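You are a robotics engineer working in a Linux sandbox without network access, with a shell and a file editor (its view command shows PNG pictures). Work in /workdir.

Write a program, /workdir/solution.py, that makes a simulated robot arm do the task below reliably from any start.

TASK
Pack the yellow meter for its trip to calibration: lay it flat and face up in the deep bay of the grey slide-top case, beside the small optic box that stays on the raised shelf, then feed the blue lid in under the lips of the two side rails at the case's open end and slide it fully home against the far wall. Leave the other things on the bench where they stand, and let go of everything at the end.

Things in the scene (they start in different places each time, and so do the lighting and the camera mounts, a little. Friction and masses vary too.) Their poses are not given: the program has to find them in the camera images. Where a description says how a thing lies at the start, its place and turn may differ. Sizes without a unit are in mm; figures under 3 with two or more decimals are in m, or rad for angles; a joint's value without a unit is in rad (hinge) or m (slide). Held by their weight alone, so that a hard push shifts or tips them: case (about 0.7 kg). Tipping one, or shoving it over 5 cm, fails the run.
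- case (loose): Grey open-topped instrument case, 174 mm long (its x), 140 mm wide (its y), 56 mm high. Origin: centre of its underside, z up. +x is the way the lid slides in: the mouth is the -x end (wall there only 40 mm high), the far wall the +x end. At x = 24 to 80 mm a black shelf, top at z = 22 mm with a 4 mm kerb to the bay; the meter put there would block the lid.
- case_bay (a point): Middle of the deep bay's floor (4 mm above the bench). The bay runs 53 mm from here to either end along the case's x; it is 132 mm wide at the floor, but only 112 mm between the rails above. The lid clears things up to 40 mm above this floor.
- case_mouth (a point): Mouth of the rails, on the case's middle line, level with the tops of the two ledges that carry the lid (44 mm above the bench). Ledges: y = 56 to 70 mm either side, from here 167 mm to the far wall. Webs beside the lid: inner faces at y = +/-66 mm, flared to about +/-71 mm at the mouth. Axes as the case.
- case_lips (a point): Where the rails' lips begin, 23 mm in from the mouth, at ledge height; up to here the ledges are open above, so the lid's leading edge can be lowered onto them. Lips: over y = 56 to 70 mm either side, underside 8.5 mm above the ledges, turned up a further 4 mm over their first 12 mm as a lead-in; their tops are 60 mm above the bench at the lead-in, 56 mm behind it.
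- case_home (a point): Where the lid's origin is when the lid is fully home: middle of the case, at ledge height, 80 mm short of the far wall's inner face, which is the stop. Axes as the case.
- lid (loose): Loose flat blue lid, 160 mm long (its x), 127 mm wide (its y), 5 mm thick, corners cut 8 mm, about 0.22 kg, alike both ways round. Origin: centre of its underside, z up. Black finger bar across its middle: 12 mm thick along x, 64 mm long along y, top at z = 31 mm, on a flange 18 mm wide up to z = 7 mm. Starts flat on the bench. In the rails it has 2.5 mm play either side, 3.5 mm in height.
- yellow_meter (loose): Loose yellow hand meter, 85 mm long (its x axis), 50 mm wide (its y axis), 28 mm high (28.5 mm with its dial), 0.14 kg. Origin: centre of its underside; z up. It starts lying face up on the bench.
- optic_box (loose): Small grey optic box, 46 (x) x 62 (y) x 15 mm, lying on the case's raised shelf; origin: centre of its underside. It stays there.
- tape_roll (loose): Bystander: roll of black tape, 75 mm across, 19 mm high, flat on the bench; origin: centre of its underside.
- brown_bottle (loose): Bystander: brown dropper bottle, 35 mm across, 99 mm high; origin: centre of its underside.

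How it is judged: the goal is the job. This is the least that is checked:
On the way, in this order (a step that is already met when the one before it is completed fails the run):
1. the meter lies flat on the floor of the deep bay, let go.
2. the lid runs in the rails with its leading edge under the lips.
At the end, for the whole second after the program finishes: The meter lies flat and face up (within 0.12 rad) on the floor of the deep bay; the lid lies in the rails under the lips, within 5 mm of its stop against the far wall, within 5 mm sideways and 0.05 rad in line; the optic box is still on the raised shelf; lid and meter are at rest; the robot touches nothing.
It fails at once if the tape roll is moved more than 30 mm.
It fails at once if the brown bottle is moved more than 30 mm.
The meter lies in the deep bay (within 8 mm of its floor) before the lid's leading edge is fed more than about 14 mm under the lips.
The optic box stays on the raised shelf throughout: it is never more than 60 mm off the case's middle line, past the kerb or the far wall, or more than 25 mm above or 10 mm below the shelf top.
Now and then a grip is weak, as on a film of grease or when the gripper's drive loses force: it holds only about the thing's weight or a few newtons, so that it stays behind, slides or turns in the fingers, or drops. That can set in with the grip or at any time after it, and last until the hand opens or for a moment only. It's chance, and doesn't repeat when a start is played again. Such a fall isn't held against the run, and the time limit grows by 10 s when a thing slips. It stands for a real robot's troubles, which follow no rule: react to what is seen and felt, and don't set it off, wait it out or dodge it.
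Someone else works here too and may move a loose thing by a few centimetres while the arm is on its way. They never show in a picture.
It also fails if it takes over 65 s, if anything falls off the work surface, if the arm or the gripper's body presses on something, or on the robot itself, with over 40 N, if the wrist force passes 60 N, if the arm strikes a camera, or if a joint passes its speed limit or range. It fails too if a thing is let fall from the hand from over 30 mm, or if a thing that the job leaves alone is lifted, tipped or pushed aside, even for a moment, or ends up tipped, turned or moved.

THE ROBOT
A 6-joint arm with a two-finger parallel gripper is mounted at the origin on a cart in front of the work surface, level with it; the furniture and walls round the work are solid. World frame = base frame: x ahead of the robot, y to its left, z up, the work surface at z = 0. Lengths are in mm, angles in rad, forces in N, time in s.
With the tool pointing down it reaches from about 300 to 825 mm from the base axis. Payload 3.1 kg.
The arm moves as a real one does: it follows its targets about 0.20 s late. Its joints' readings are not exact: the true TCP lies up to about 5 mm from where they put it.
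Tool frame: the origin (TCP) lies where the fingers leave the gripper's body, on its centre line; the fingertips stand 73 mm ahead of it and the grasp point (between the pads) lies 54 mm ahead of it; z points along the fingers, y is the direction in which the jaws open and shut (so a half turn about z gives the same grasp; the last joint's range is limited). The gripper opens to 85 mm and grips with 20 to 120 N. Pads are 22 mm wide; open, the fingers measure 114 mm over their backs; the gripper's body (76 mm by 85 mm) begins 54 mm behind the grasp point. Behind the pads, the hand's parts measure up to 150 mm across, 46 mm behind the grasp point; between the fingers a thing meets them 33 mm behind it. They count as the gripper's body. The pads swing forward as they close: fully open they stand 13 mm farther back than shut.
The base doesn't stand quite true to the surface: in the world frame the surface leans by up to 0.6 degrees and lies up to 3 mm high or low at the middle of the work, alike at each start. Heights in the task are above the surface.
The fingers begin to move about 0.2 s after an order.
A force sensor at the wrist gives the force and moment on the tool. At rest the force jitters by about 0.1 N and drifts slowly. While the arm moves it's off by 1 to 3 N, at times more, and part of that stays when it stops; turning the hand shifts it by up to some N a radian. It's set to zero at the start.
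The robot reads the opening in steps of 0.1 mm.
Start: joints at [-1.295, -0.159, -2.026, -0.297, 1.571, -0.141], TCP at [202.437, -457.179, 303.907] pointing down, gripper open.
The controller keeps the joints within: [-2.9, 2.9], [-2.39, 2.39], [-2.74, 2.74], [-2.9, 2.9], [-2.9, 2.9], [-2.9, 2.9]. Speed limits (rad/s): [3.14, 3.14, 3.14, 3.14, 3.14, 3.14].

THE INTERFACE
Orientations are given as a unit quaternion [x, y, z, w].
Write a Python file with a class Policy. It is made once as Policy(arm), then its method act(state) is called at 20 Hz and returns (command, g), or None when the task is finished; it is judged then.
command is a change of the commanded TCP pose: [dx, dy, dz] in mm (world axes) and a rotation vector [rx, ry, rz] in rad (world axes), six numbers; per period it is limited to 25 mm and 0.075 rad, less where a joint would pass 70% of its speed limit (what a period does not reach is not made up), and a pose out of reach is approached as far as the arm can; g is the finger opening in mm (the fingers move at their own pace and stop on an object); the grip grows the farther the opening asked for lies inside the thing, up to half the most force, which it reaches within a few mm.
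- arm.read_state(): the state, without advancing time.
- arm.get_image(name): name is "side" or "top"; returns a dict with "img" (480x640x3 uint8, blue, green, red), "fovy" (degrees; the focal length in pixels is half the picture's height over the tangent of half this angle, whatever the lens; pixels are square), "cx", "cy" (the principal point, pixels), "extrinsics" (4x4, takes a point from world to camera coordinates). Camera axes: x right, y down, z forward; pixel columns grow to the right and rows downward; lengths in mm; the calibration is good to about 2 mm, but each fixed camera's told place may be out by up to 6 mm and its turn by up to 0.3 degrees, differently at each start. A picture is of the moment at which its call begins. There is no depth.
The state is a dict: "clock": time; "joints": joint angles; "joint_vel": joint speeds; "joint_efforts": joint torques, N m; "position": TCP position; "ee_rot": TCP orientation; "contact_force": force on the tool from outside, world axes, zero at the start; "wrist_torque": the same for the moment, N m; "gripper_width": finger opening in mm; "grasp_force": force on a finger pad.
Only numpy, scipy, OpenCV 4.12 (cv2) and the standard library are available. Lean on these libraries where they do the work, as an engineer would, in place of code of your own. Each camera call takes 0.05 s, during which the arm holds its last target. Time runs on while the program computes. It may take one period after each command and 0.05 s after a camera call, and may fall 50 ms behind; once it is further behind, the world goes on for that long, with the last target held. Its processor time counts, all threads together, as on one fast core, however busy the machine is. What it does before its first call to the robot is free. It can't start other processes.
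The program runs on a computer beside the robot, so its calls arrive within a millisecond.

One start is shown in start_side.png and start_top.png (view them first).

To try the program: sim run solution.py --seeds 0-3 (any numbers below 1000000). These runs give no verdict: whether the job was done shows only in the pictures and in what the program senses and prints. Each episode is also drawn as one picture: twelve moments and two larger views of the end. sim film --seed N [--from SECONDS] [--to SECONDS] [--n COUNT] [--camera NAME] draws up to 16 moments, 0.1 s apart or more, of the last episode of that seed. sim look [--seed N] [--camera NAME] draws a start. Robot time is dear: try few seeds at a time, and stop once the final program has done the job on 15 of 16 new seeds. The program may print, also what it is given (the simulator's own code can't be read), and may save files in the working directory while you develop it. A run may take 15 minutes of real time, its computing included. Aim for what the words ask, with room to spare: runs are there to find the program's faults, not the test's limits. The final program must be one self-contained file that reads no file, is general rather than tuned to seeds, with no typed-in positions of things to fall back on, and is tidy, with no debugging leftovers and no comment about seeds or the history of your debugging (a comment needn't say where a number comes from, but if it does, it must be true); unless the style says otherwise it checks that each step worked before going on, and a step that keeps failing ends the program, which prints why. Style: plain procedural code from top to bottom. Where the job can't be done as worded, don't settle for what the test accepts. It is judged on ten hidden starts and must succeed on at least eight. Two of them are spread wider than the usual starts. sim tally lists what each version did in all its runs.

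View /workdir/start_side.png

View /workdir/start_top.png

```bash
cd /workdir; ls -la; sim --help; sim run --help; sim look --help; sim film --help; python3 -V; nproc
```

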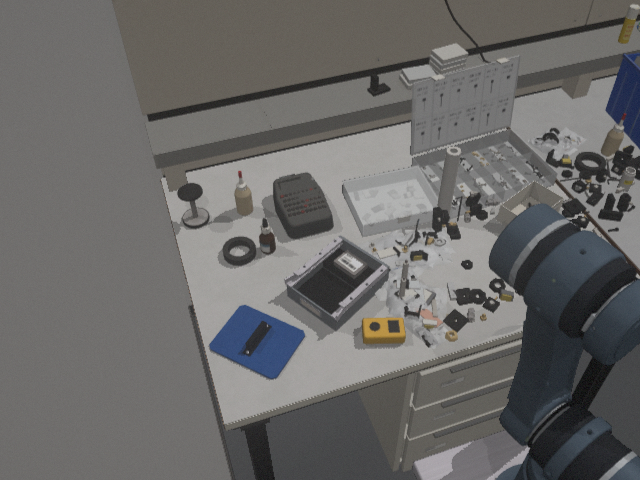

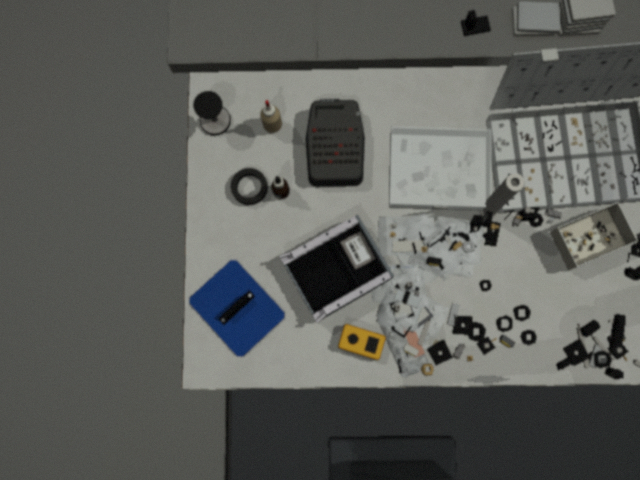

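```text
total 924
drwxr-xr-x  3 agent agent   4096 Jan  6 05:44 .
drwxr-xr-x 23 root  root    4096 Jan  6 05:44 ..
drwxr-xr-x  2 agent agent   4096 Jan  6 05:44 pics
-rw-r--r--  1 agent agent 474616 Jan  1  1970 start_side.png
-rw-r--r--  1 agent agent 455149 Jan  1  1970 start_top.png
usage: sim [-h] {run,look,film,tally} ...

positional arguments:
  {run,look,film,tally}

options:
  -h, --help            show this help message and exit
usage: sim run [-h] [--seeds SEEDS] [--film] program

positional arguments:
  program

options:
  -h, --help     show this help message and exit
  --seeds SEEDS
  --film
usage: sim look [-h] [--seed SEED] [--camera CAMERA]

options:
  -h, --help       show this help message and exit
  --seed SEED
  --camera CAMERA
usage: sim film [-h] [--seed SEED] [--from START] [--to STOP] [--n N]
                [--camera CAMERA]

options:
  -h, --help       show this help message and exit
  --seed SEED
  --from START
  --to STOP
  --n N
  --camera CAMERA
Python 3.13.15
4
```

```bash
cd /workdir; ls pics; for s in 1 2 3; do sim look --seed $s; done; ls -la pics; python3 -c "import matplotlib; print(matplotlib.__version__)"; sim tally
```

```text
picture: /workdir/pics/look_1.png
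picture: /workdir/pics/look_2.png
picture: /workdir/pics/look_3.png
total 1432
drwxr-xr-x 2 agent agent   4096 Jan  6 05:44 .
drwxr-xr-x 3 agent agent   4096 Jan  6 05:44 ..
-rw-r--r-- 1 agent agent 485703 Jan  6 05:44 look_1.png
-rw-r--r-- 1 agent agent 487150 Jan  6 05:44 look_2.png
-rw-r--r-- 1 agent agent 480501 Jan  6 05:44 look_3.png
no runs yet
Traceback (most recent call last):
  File "<string>", line 1, in <module>
    import matplotlib; print(matplotlib.__version__)
    ^^^^^^^^^^^^^^^^^
ModuleNotFoundError: No module named 'matplotlib'
```

View /workdir/pics/look_1.png

```bash
cd /workdir; mkdir -p data; cat > grab.py <<'E'
import numpy as np, pickle, os, glob
class Policy:
    def __init__(s, arm):
        s.arm=arm
    def act(s, st):
        d={'st':st,'top':[s.arm.get_image('top') for _ in range(3)],'side':[s.arm.get_image('side') for _ in range(3)]}
        n=len(glob.glob('/workdir/data/g*.pkl'))
        import time
        pickle.dump(d,open('/workdir/data/g_%d_%d.pkl'%(time.time()*1000,os.getpid()),'wb'))
        print(st)
        for k in('top','side'):
            print({a:b for a,b in d[k][0].items() if a!='img'})
        return None
E
sim run grab.py --seeds 0-7; ls data pics; sim tally
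```

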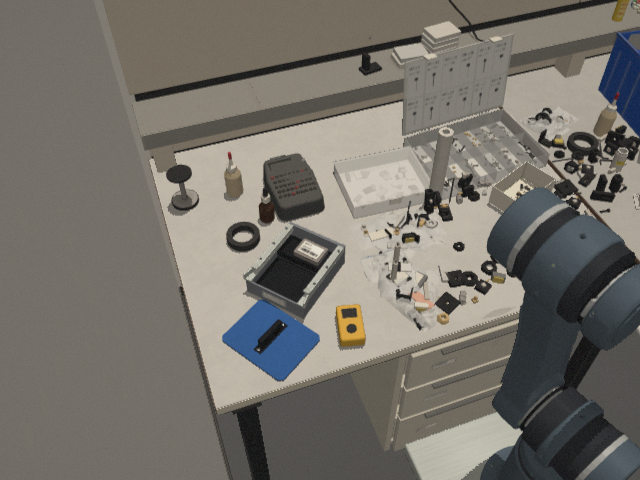

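```text
seed 0: ran (1.6 s)
  peaks (forces smoothed over 0.04 s; joint_speed as a share of its limit): {'wrist_N': 0.08, 'joint_speed': 0.0}
  printed:
    {'clock': 0.0, 'joints': array([-1.29524223, -0.15315331, -2.02651699, -0.28903008,  1.57240143,
           -0.14101862]), 'joint_vel': array([ 0.00053967, -0.00045552,  0.00074137, -0.00041194, -0.00052199,
            0.00024306]), 'joint_efforts': array([ 7.36177366e-02, -1.40312601e+01,  2.76062637e+01, -4.66230907e+00,
           -5.31606187e-03,  1.48756674e-02]), 'position': array([ 202.30855986, -456.22477354,  299.43473706]), 'ee_rot': array([ 0.83801953, -0.54559767, -0.00456895, -0.00505792]), 'contact_force': array([0., 0., 0.]), 'wrist_torque': array([-5.74161962e-05, -8.07864224e-04,  4.88685471e-04]), 'grasp_force': 0.0, 'gripper_width': 85.40999999999998}
    {'fovy': 38.80384855417928, 'cx': 318.33722122797184, 'cy': 248.09616749666878, 'extrinsics': array([[ 2.59014237e-03, -9.99976642e-01,  6.32511844e-03,
             1.89414777e+02],
           [-9.83274698e-01, -3.69865596e-03, -1.82091153e-01,
             6.14197241e+02],
           [ 1.82110294e-01, -5.74768692e-03, -9.83261311e-01,
             1.26287580e+03],
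           [ 0.00000000e+00,  0.00000000e+00,  0.00000000e+00,
             1.00000000e+00]])}
    {'fovy': 41.56054913712052, 'cx': 321.4045074896658, 'cy': 247.21868842820865, 'extrinsics': array([[-3.26318587e-01, -9.45212398e-01, -9.47115203e-03,
             3.47436844e+02],
           [-6.99776880e-01,  2.48297824e-01, -6.69821252e-01,
             4.12637468e+02],
           [ 6.35475018e-01, -2.11947431e-01, -7.42461977e-01,
             1.03808241e+03],
           [ 0.00000000e+00,  0.00000000e+00,  0.00000000e+00,
             1.00000000e+00]])}
seed 1: ran (1.6 s)
  peaks (forces smoothed over 0.04 s; joint_speed as a share of its limit): {'wrist_N': 0.08, 'joint_speed': 0.0}
  printed:
    {'clock': 0.0, 'joints': array([-1.29523352, -0.15314532, -2.02652915, -0.28903875,  1.5724039 ,
           -0.14099557]), 'joint_vel': array([ 1.69132447e-05, -8.70130347e-05,  8.52864688e-04, -1.28777002e-04,
            9.32689488e-04,  9.02664109e-04]), 'joint_efforts': array([  0.08170473, -14.08016208,  27.62472102,  -4.65677087,
             0.03589345,   0.03468659]), 'position': array([ 202.31255042, -456.22161844,  299.42594436]), 'ee_rot': array([ 0.83801558, -0.54560366, -0.00457253, -0.00506255]), 'contact_force': array([0., 0., 0.]), 'wrist_torque': array([0.00936361, 0.00624204, 0.00352831]), 'grasp_force': 0.0, 'gripper_width': 85.40999999999998}
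    {'fovy': 38.80384855417928, 'cx': 318.33722122797184, 'cy': 248.09616749666878, 'extrinsics': array([[-1.90795294e-02, -9.99788602e-01,  7.66311370e-03,
             1.84984044e+02],
           [-9.87266547e-01,  1.76288088e-02, -1.58094880e-01,
             5.78257187e+02],
           [ 1.57926368e-01, -1.05819117e-02, -9.87394190e-01,
             1.27399557e+03],
           [ 0.00000000e+00,  0.00000000e+00,  0.00000000e+00,
             1.00000000e+00]])}
    {'fovy': 41.56054913712052, 'cx': 321.4045074896658, 'cy': 247.21868842820865, 'extrinsics': array([[-3.39301697e-01, -9.40677164e-01, -9.12445302e-04,
             3.43852641e+02],
           [-7.12806871e-01,  2.57741725e-01, -6.52284883e-01,
             4.12995260e+02],
           [ 6.13824668e-01, -2.20670970e-01, -7.57973350e-01,
             1.06058125e+03],
           [ 0.00000000e+00,  0.00000000e+00,  0.00000000e+00,
             1.00000000e+00]])}
seed 2: ran (1.6 s)
  peaks (forces smoothed over 0.04 s; joint_speed as a share of its limit): {'wrist_N': 0.08, 'joint_speed': 0.0}
  printed:
    {'clock': 0.0, 'joints': array([-1.29522179, -0.15314503, -2.02652354, -0.28903089,  1.57239442,
           -0.14098858]), 'joint_vel': array([-7.73566588e-05, -5.58991498e-04,  1.97912113e-03,  1.75434332e-04,
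            5.66395924e-04, -3.12792925e-04]), 'joint_efforts': array([ 7.37517060e-02, -1.41130345e+01,  2.76048063e+01, -4.66305251e+00,
           -1.93220828e-03, -2.69042985e-02]), 'position': array([ 202.31650958, -456.21989615,  299.42723721]), 'ee_rot': array([ 0.83801688, -0.54560165, -0.00457666, -0.00505977]), 'contact_force': array([0., 0., 0.]), 'wrist_torque': array([-0.00014374,  0.00136033,  0.00102581]), 'grasp_force': 0.0, 'gripper_width': 85.40999999999998}
    {'fovy': 38.80384855417928, 'cx': 318.33722122797184, 'cy': 248.09616749666878, 'extrinsics': array([[-2.90193041e-02, -9.99570762e-01, -4.02143531e-03,
             1.96714970e+02],
           [-9.83689272e-01,  2.92722604e-02, -1.77478312e-01,
             5.92711096e+02],
           [ 1.77519848e-01, -1.19445433e-03, -9.84116496e-01,
             1.29136865e+03],
           [ 0.00000000e+00,  0.00000000e+00,  0.00000000e+00,
             1.00000000e+00]])}
    {'fovy': 41.56054913712052, 'cx': 321.4045074896658, 'cy': 247.21868842820865, 'extrinsics': array([[-3.01664156e-01, -9.53297680e-01, -1.49087175e-02,
             3.70226083e+02],
           [-7.08408173e-01,  2.34581274e-01, -6.65679717e-01,
             4.40406255e+02],
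           [ 6.38088236e-01, -1.90250253e-01, -7.46088630e-01,
             1.03206629e+03],
           [ 0.00000000e+00,  0.00000000e+00,  0.00000000e+00,
             1.00000000e+00]])}
seed 3: ran (1.6 s)
  peaks (forces smoothed over 0.04 s; joint_speed as a share of its limit): {'wrist_N': 0.08, 'joint_speed': 0.0}
  printed:
    {'clock': 0.0, 'joints': array([-1.29523024, -0.15314659, -2.02653224, -0.28903188,  1.57241562,
           -0.14100017]), 'joint_vel': array([-2.01850487e-04,  1.57432250e-04,  1.58112881e-03,  3.25914398e-04,
           -4.09970687e-05, -1.35268808e-04]), 'joint_efforts': array([ 4.25392090e-02, -1.41682635e+01,  2.75964048e+01, -4.62121411e+00,
            1.56656753e-02, -5.38926296e-03]), 'position': array([ 202.3152967 , -456.21848804,  299.42347225]), 'ee_rot': array([ 0.83801767, -0.54560038, -0.00457195, -0.00506983]), 'contact_force': array([0., 0., 0.]), 'wrist_torque': array([-0.00737145,  0.00115457,  0.00561944]), 'grasp_force': 0.0, 'gripper_width': 85.40999999999998}
    {'fovy': 38.80384855417928, 'cx': 318.33722122797184, 'cy': 248.09616749666878, 'extrinsics': array([[-1.23426854e-02, -9.99923473e-01, -8.40291976e-04,
             1.86140975e+02],
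           [-9.86219761e-01,  1.23121753e-02, -1.64981798e-01,
             5.93686416e+02],
           [ 1.64979518e-01, -1.20760587e-03, -9.86296254e-01,
             1.29134706e+03],
           [ 0.00000000e+00,  0.00000000e+00,  0.00000000e+00,
             1.00000000e+00]])}
    {'fovy': 41.56054913712052, 'cx': 321.4045074896658, 'cy': 247.21868842820865, 'extrinsics': array([[-2.59574564e-01, -9.65348363e-01,  2.68994987e-02,
             3.32527028e+02],
           [-7.25971467e-01,  1.76687753e-01, -6.64640405e-01,
             4.42509738e+02],
           [ 6.36856715e-01, -1.92052012e-01, -7.46679014e-01,
             1.04496290e+03],
           [ 0.00000000e+00,  0.00000000e+00,  0.00000000e+00,
             1.00000000e+00]])}
seed 4: ran (1.6 s)
  peaks (forces smoothed over 0.04 s; joint_speed as a share of its limit): {'wrist_N': 0.08, 'joint_speed': 0.0}
  printed:
    {'clock': 0.0, 'joints': array([-1.29523147, -0.15314496, -2.026526  , -0.28902489,  1.57240571,
           -0.14100076]), 'joint_vel': array([ 7.90316136e-05, -4.12633287e-05,  1.28337910e-03, -4.34748023e-04,
           -2.40567889e-04,  4.22882850e-04]), 'joint_efforts': array([ 6.72480474e-02, -1.41419694e+01,  2.75962378e+01, -4.64826376e+00,
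           -3.52832692e-02, -2.04485583e-02]), 'position': array([ 202.31338995, -456.21979074,  299.42463167]), 'ee_rot': array([ 0.83801751, -0.54560062, -0.0045761 , -0.00506688]), 'contact_force': array([0., 0., 0.]), 'wrist_torque': array([ 0.00130764, -0.00244572,  0.01144475]), 'grasp_force': 0.0, 'gripper_width': 85.40999999999998}
    {'fovy': 38.80384855417928, 'cx': 318.33722122797184, 'cy': 248.09616749666878, 'extrinsics': array([[-3.25066588e-02, -9.99445633e-01,  7.19330857e-03,
             1.88853843e+02],
           [-9.82423227e-01,  3.06277193e-02, -1.84137299e-01,
             6.10686653e+02],
           [ 1.83814905e-01, -1.30525618e-02, -9.82874209e-01,
             1.25494205e+03],
           [ 0.00000000e+00,  0.00000000e+00,  0.00000000e+00,
             1.00000000e+00]])}
    {'fovy': 41.56054913712052, 'cx': 321.4045074896658, 'cy': 247.21868842820865, 'extrinsics': array([[-3.01395893e-01, -9.53308901e-01,  1.90435330e-02,
             3.35113588e+02],
           [-7.10718104e-01,  2.11294999e-01, -6.70994933e-01,
             4.46835209e+02],
           [ 6.35641639e-01, -2.15769700e-01, -7.41217339e-01,
             1.05328796e+03],
           [ 0.00000000e+00,  0.00000000e+00,  0.00000000e+00,
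             1.00000000e+00]])}
seed 5: ran (1.6 s)
  peaks (forces smoothed over 0.04 s; joint_speed as a share of its limit): {'wrist_N': 0.08, 'joint_speed': 0.0}
  printed:
    {'clock': 0.0, 'joints': array([-1.29522959, -0.1531542 , -2.02652827, -0.28904517,  1.57240737,
           -0.14101171]), 'joint_vel': array([ 0.00036707,  0.00057754,  0.00112985, -0.00077203,  0.00034133,
            0.00023118]), 'joint_efforts': array([ 7.09368031e-02, -1.42103186e+01,  2.75588852e+01, -4.63107537e+00,
           -4.52923579e-02,  1.73206181e-02]), 'position': array([ 202.31507035, -456.22134677,  299.43212617]), 'ee_rot': array([ 0.83802109, -0.54559529, -0.00456527, -0.00505856]), 'contact_force': array([0., 0., 0.]), 'wrist_torque': array([-0.01101433, -0.00387386, -0.00093968]), 'grasp_force': 0.0, 'gripper_width': 85.40999999999998}
    {'fovy': 38.80384855417928, 'cx': 318.33722122797184, 'cy': 248.09616749666878, 'extrinsics': array([[-1.96138808e-02, -9.99797220e-01,  4.56232504e-03,
             1.87282534e+02],
           [-9.81738996e-01,  1.83956051e-02, -1.89341346e-01,
             6.00282189e+02],
           [ 1.89219025e-01, -8.19273099e-03, -9.81900728e-01,
             1.28501258e+03],
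           [ 0.00000000e+00,  0.00000000e+00,  0.00000000e+00,
             1.00000000e+00]])}
    {'fovy': 41.56054913712052, 'cx': 321.4045074896658, 'cy': 247.21868842820865, 'extrinsics': array([[-3.01215695e-01, -9.53477964e-01, -1.22015557e-02,
             3.64238534e+02],
           [-7.21280668e-01,  2.36194050e-01, -6.51127152e-01,
             4.20587705e+02],
           [ 6.23717326e-01, -1.87328972e-01, -7.58870578e-01,
             1.02944202e+03],
           [ 0.00000000e+00,  0.00000000e+00,  0.00000000e+00,
             1.00000000e+00]])}
seed 6: ran (1.6 s)
  peaks (forces smoothed over 0.04 s; joint_speed as a share of its limit): {'wrist_N': 0.08, 'joint_speed': 0.0}
  printed:
    {'clock': 0.0, 'joints': array([-1.29524302, -0.15315563, -2.02652858, -0.28903562,  1.57239152,
           -0.14099009]), 'joint_vel': array([-0.00024701,  0.00043149,  0.00155409, -0.00049444, -0.00013384,
            0.00047928]), 'joint_efforts': array([ 5.56517329e-02, -1.41459055e+01,  2.76023389e+01, -4.61331609e+00,
            3.37579935e-02,  1.66343515e-02]), 'position': array([ 202.30603356, -456.22308686,  299.43069535]), 'ee_rot': array([ 0.83801154, -0.54560992, -0.00457368, -0.00505535]), 'contact_force': array([0., 0., 0.]), 'wrist_torque': array([ 0.00136232, -0.00737096,  0.00508255]), 'grasp_force': 0.0, 'gripper_width': 85.40999999999998}
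    {'fovy': 38.80384855417928, 'cx': 318.33722122797184, 'cy': 248.09616749666878, 'extrinsics': array([[ 2.35991184e-02, -9.99716483e-01,  3.16777452e-03,
             1.55165199e+02],
           [-9.84496415e-01, -2.37905005e-02, -1.73783832e-01,
             5.95122539e+02],
           [ 1.73809925e-01,  9.82482581e-04, -9.84778729e-01,
             1.29226739e+03],
           [ 0.00000000e+00,  0.00000000e+00,  0.00000000e+00,
             1.00000000e+00]])}
    {'fovy': 41.56054913712052, 'cx': 321.4045074896658, 'cy': 247.21868842820865, 'extrinsics': array([[-2.76011830e-01, -9.61142356e-01,  4.77928907e-03,
             3.48430150e+02],
           [-7.23981325e-01,  2.04630416e-01, -6.58769636e-01,
             4.33320552e+02],
           [ 6.32193412e-01, -1.85288329e-01, -7.52329532e-01,
             1.05122287e+03],
           [ 0.00000000e+00,  0.00000000e+00,  0.00000000e+00,
             1.00000000e+00]])}
seed 7: ran (1.6 s)
  peaks (forces smoothed over 0.04 s; joint_speed as a share of its limit): {'wrist_N': 0.08, 'joint_speed': 0.0}
  printed:
    {'clock': 0.0, 'joints': array([-1.29523982, -0.15314466, -2.02653044, -0.28904851,  1.57240578,
           -0.14100889]), 'joint_vel': array([-1.39795882e-04, -1.91716425e-04,  1.53834163e-03, -2.92352946e-05,
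            7.35169713e-04, -1.93907001e-04]), 'joint_efforts': array([  0.06627971, -14.10385983,  27.57211225,  -4.57775123,
            -0.03050713,  -0.05190344]), 'position': array([ 202.31031464, -456.22404715,  299.42691713]), 'ee_rot': array([ 0.83801751, -0.54560074, -0.00456892, -0.00506073]), 'contact_force': array([0., 0., 0.]), 'wrist_torque': array([ 0.00868612, -0.00302762, -0.00801993]), 'grasp_force': 0.0, 'gripper_width': 85.40999999999998}
    {'fovy': 38.80384855417928, 'cx': 318.33722122797184, 'cy': 248.09616749666878, 'extrinsics': array([[-1.55604283e-02, -9.99462897e-01,  2.88407818e-02,
             1.64086932e+02],
           [-9.86064425e-01,  1.05608692e-02, -1.66028366e-01,
             5.90488661e+02],
           [ 1.65634608e-01, -3.10223414e-02, -9.85699138e-01,
             1.26947192e+03],
           [ 0.00000000e+00,  0.00000000e+00,  0.00000000e+00,
             1.00000000e+00]])}
    {'fovy': 41.56054913712052, 'cx': 321.4045074896658, 'cy': 247.21868842820865, 'extrinsics': array([[-2.66851409e-01, -9.63553121e-01,  1.88602593e-02,
             3.23413688e+02],
           [-7.16573328e-01,  1.85289212e-01, -6.72451169e-01,
             4.40178383e+02],
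           [ 6.44447819e-01, -1.92959300e-01, -7.39901153e-01,
             1.02020995e+03],
           [ 0.00000000e+00,  0.00000000e+00,  0.00000000e+00,
             1.00000000e+00]])}
8 run
data:
g_1799214302407_916.pkl
g_1799214302571_919.pkl
g_1799214302602_920.pkl
g_1799214303793_915.pkl
g_1799214309470_947.pkl
g_1799214309474_953.pkl
g_1799214309685_950.pkl
g_1799214311392_956.pkl

pics:
look_1.png
look_2.png
look_3.png
version 1, grab.py: 8 runs, on seeds 0-7; peak wrist force 0 N, highest fall 0 mm, largest shift of a thing to be left alone 1 mm
The program as it stands hasn't run.
```

```bash
cd /workdir; cat > util.py <<'E'
import numpy as np, pickle, glob, cv2
def load(): return [pickle.load(open(f,'rb')) for f in sorted(glob.glob('/workdir/data/g_*.pkl'))]
def proj(c,P):
    P=np.asarray(P,float); E=c['extrinsics']; f=240/np.tan(np.radians(c['fovy'])/2)
    Q=P@E[:3,:3].T+E[:3,3]
    return Q[...,:2]/Q[...,2:]*f+[c['cx'],c['cy']]
def ortho(c,img,z,x0,x1,y0,y1,res):
    X,Y=np.meshgrid(np.arange(x1,x0,-res),np.arange(y1,y0,-res),indexing='ij')
    uv=proj(c,np.stack([X,Y,X*0+z],-1)).astype(np.float32)
    return cv2.remap(img,uv[...,0],uv[...,1],cv2.INTER_CUBIC)
def avg(l): return np.mean([i['img'] for i in l],0).astype(np.uint8)
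E
python3 -c "
from util import *
D=load()
t=[cv2.resize(avg(d['top'])[150:410,170:450],None,fx=1.7,fy=1.7,interpolation=cv2.INTER_CUBIC) for d in D]
cv2.imwrite('pics/a.png',np.vstack([np.hstack(t[:4]),np.hstack(t[4:])]))
t=[cv2.resize(avg(d['side'])[170:430,180:460],None,fx=1.7,fy=1.7,interpolation=cv2.INTER_CUBIC) for d in D]
cv2.imwrite('pics/b.png',np.vstack([np.hstack(t[:4]),np.hstack(t[4:])]))
for d in D:
  for k in ('top','side'):
    E=d[k][0]['extrinsics'];print(k,-E[:3,:3].T@E[:3,3], np.std(d[k][0]['img'].astype(float)-d[k][1]['img'])/1.41)
"
```

View /workdir/pics/a.png

View /workdir/pics/b.png

```text
top [ 373.22589151  188.23226214 1347.93776946] 1.8237953284069643
side [-239.9552877   451.0477085  1073.59663111] 1.8038411015375202
top [ 359.50851144  180.82301947 1376.84163294] 1.8064631689979387
side [-234.87803208  445.97547941 1068.70203515] 1.7344703125686871
top [ 374.75693865  180.37659705 1371.75463239] 1.8203532860363776
side [-257.92664016  443.50559862 1065.41691133] 1.8797754372686668
top [ 373.45131378  198.94067169 1352.37872322] 1.8141772634563702
side [-257.54617962  445.96352752 1050.42069271] 1.8179458715080514
top [ 375.41470651  186.42541778 1344.5418843 ] 1.8371312096664552
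side [-250.93795198  452.32034809 1074.15771108] 1.827893240970921
top [ 357.62534701  168.00984006 1375.5285833 ] 1.8691543395418622
side [-254.68934098  440.99973931 1074.65918201] 1.8837131486488194
top [ 349.84494399  186.72976477 1374.55858048] 1.8614711423058095
side [-229.00468013  440.79741669 1059.51361163] 1.9176612477558705
top [ 374.54464183  197.14471807 1344.62284741] 1.9097115206451638
side [-255.74859148  426.92496125 1044.7533222 ] 1.7258411547344714
```

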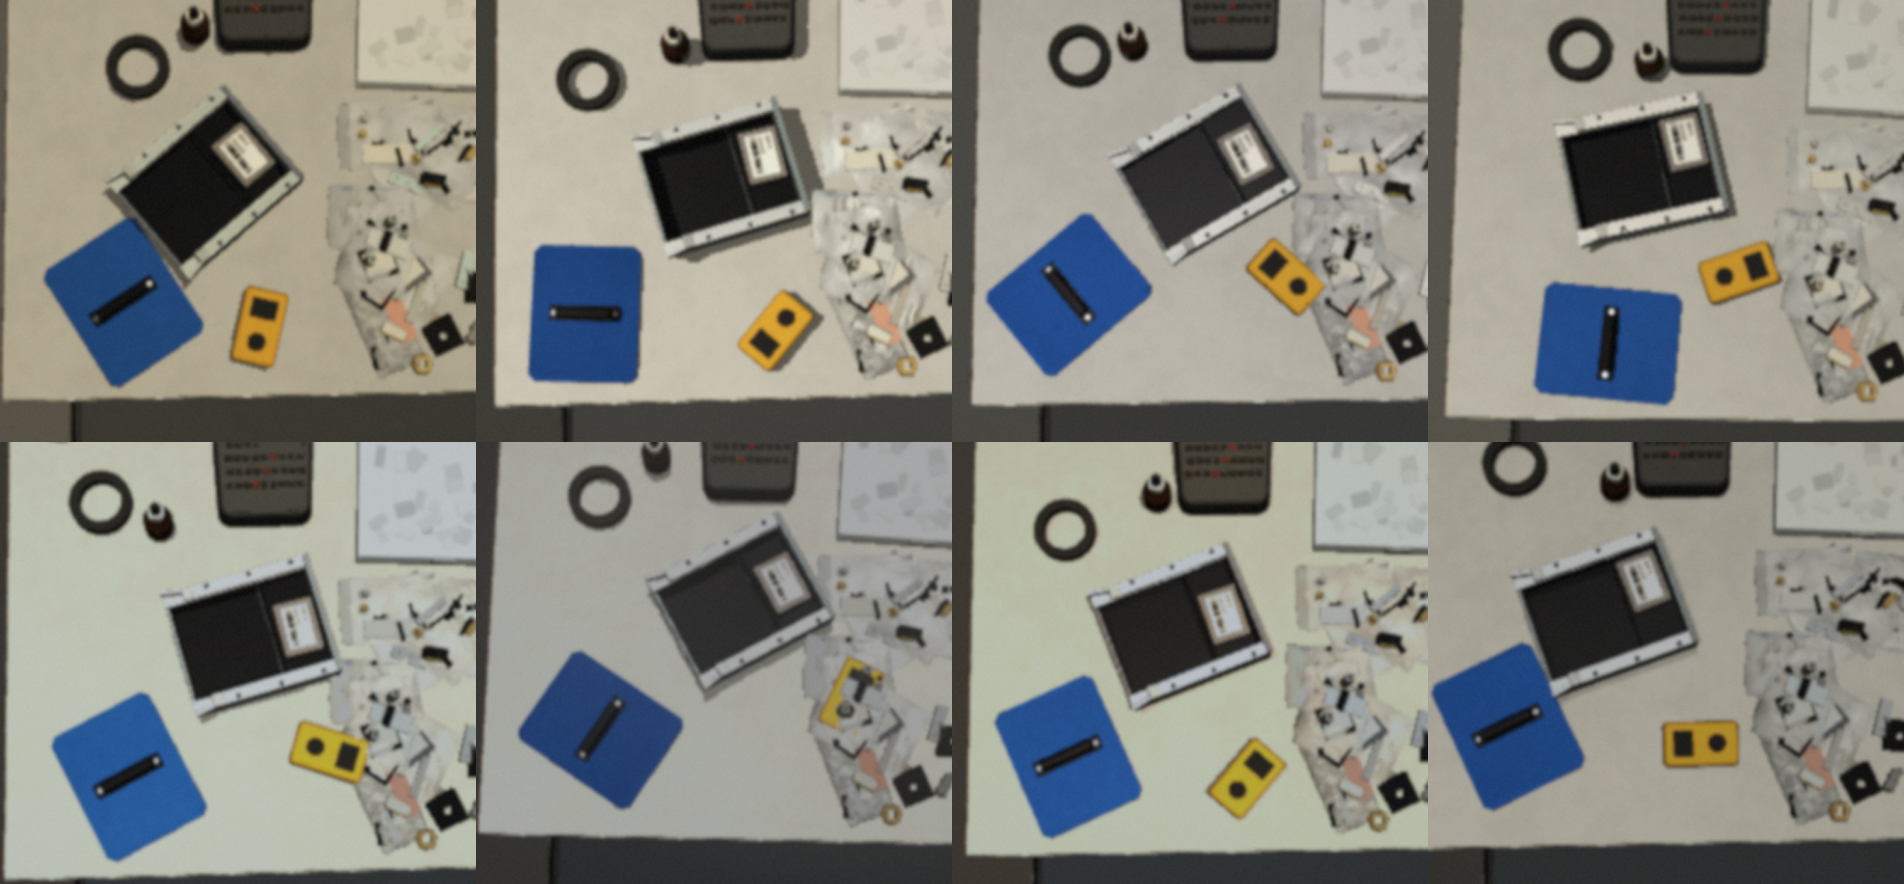

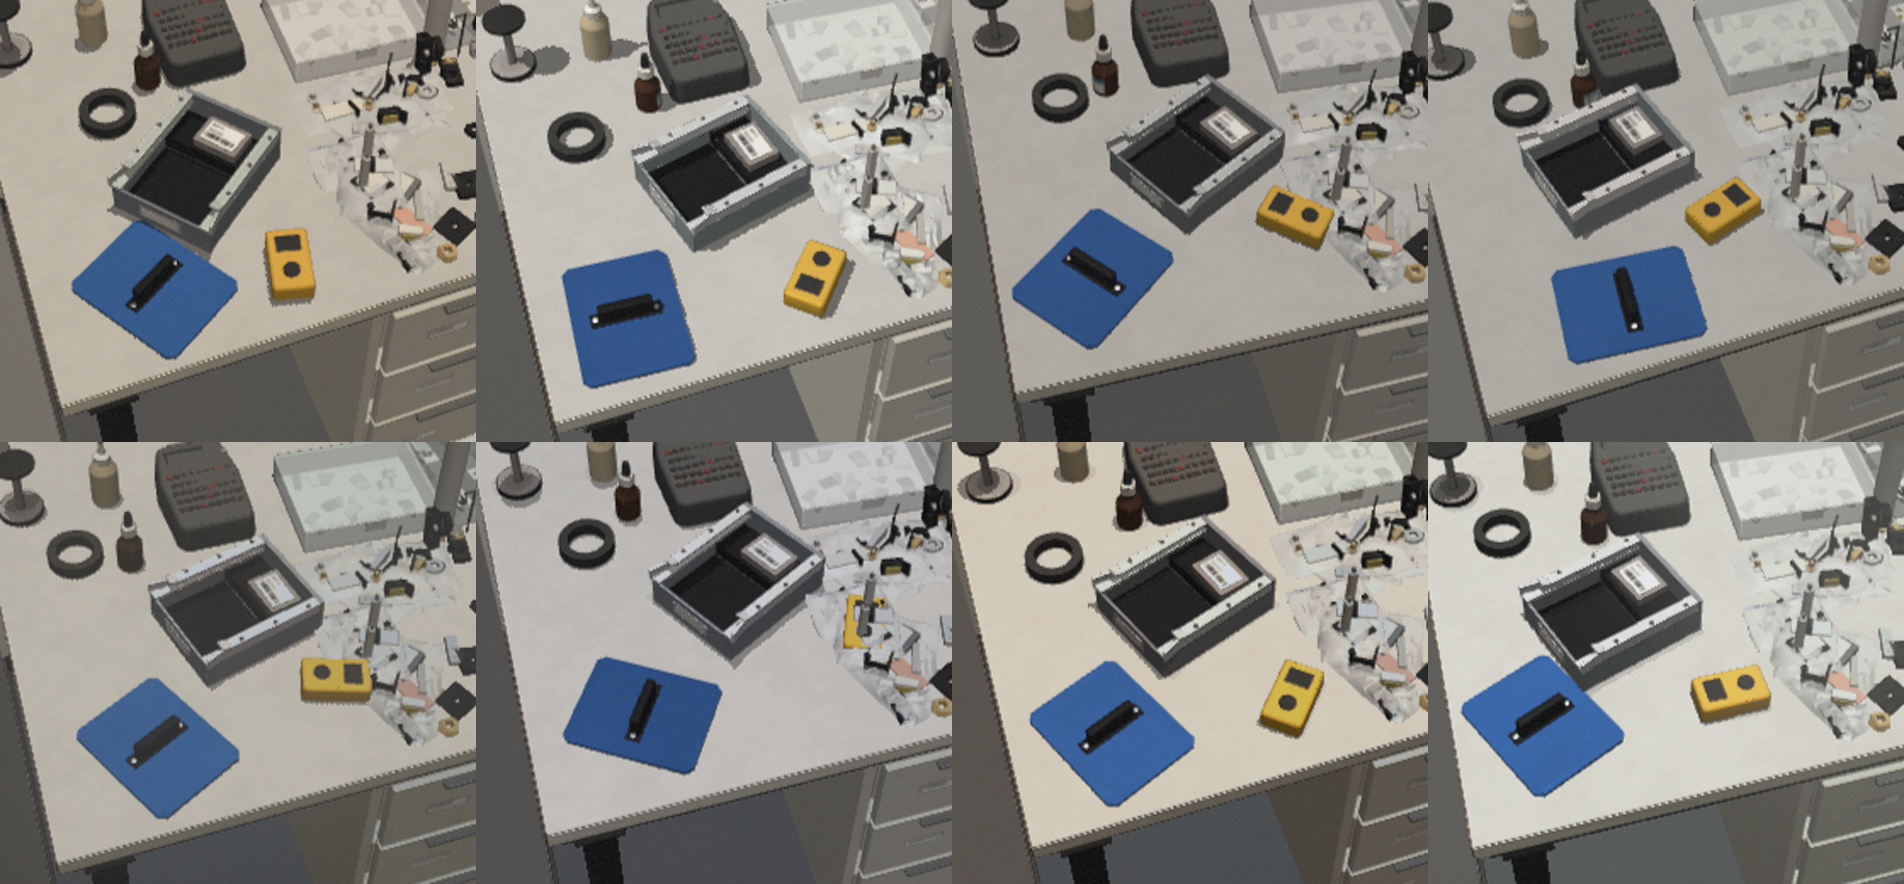

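```bash
cd /workdir; python3 -c "
from util import *
D=load()
rows=[]
for i in (1,2,5):
  d=D[i]
  rows.append(np.hstack([ortho(d[k][0],avg(d[k]),z,330,700,0,380,0.6) for k,z in (('top',56),('side',56),('side',28))]))
cv2.imwrite('pics/a.png',np.vstack(rows))
d=D[5]
cv2.imwrite('pics/b.png',np.hstack([cv2.resize(avg(d['top'])[230:350,290:430],None,fx=7,fy=7,interpolation=cv2.INTER_CUBIC),cv2.resize(avg(d['side'])[200:320,280:420],None,fx=7,fy=7,interpolation=cv2.INTER_CUBIC)]))
"
```

View /workdir/pics/a.png

View /workdir/pics/b.png

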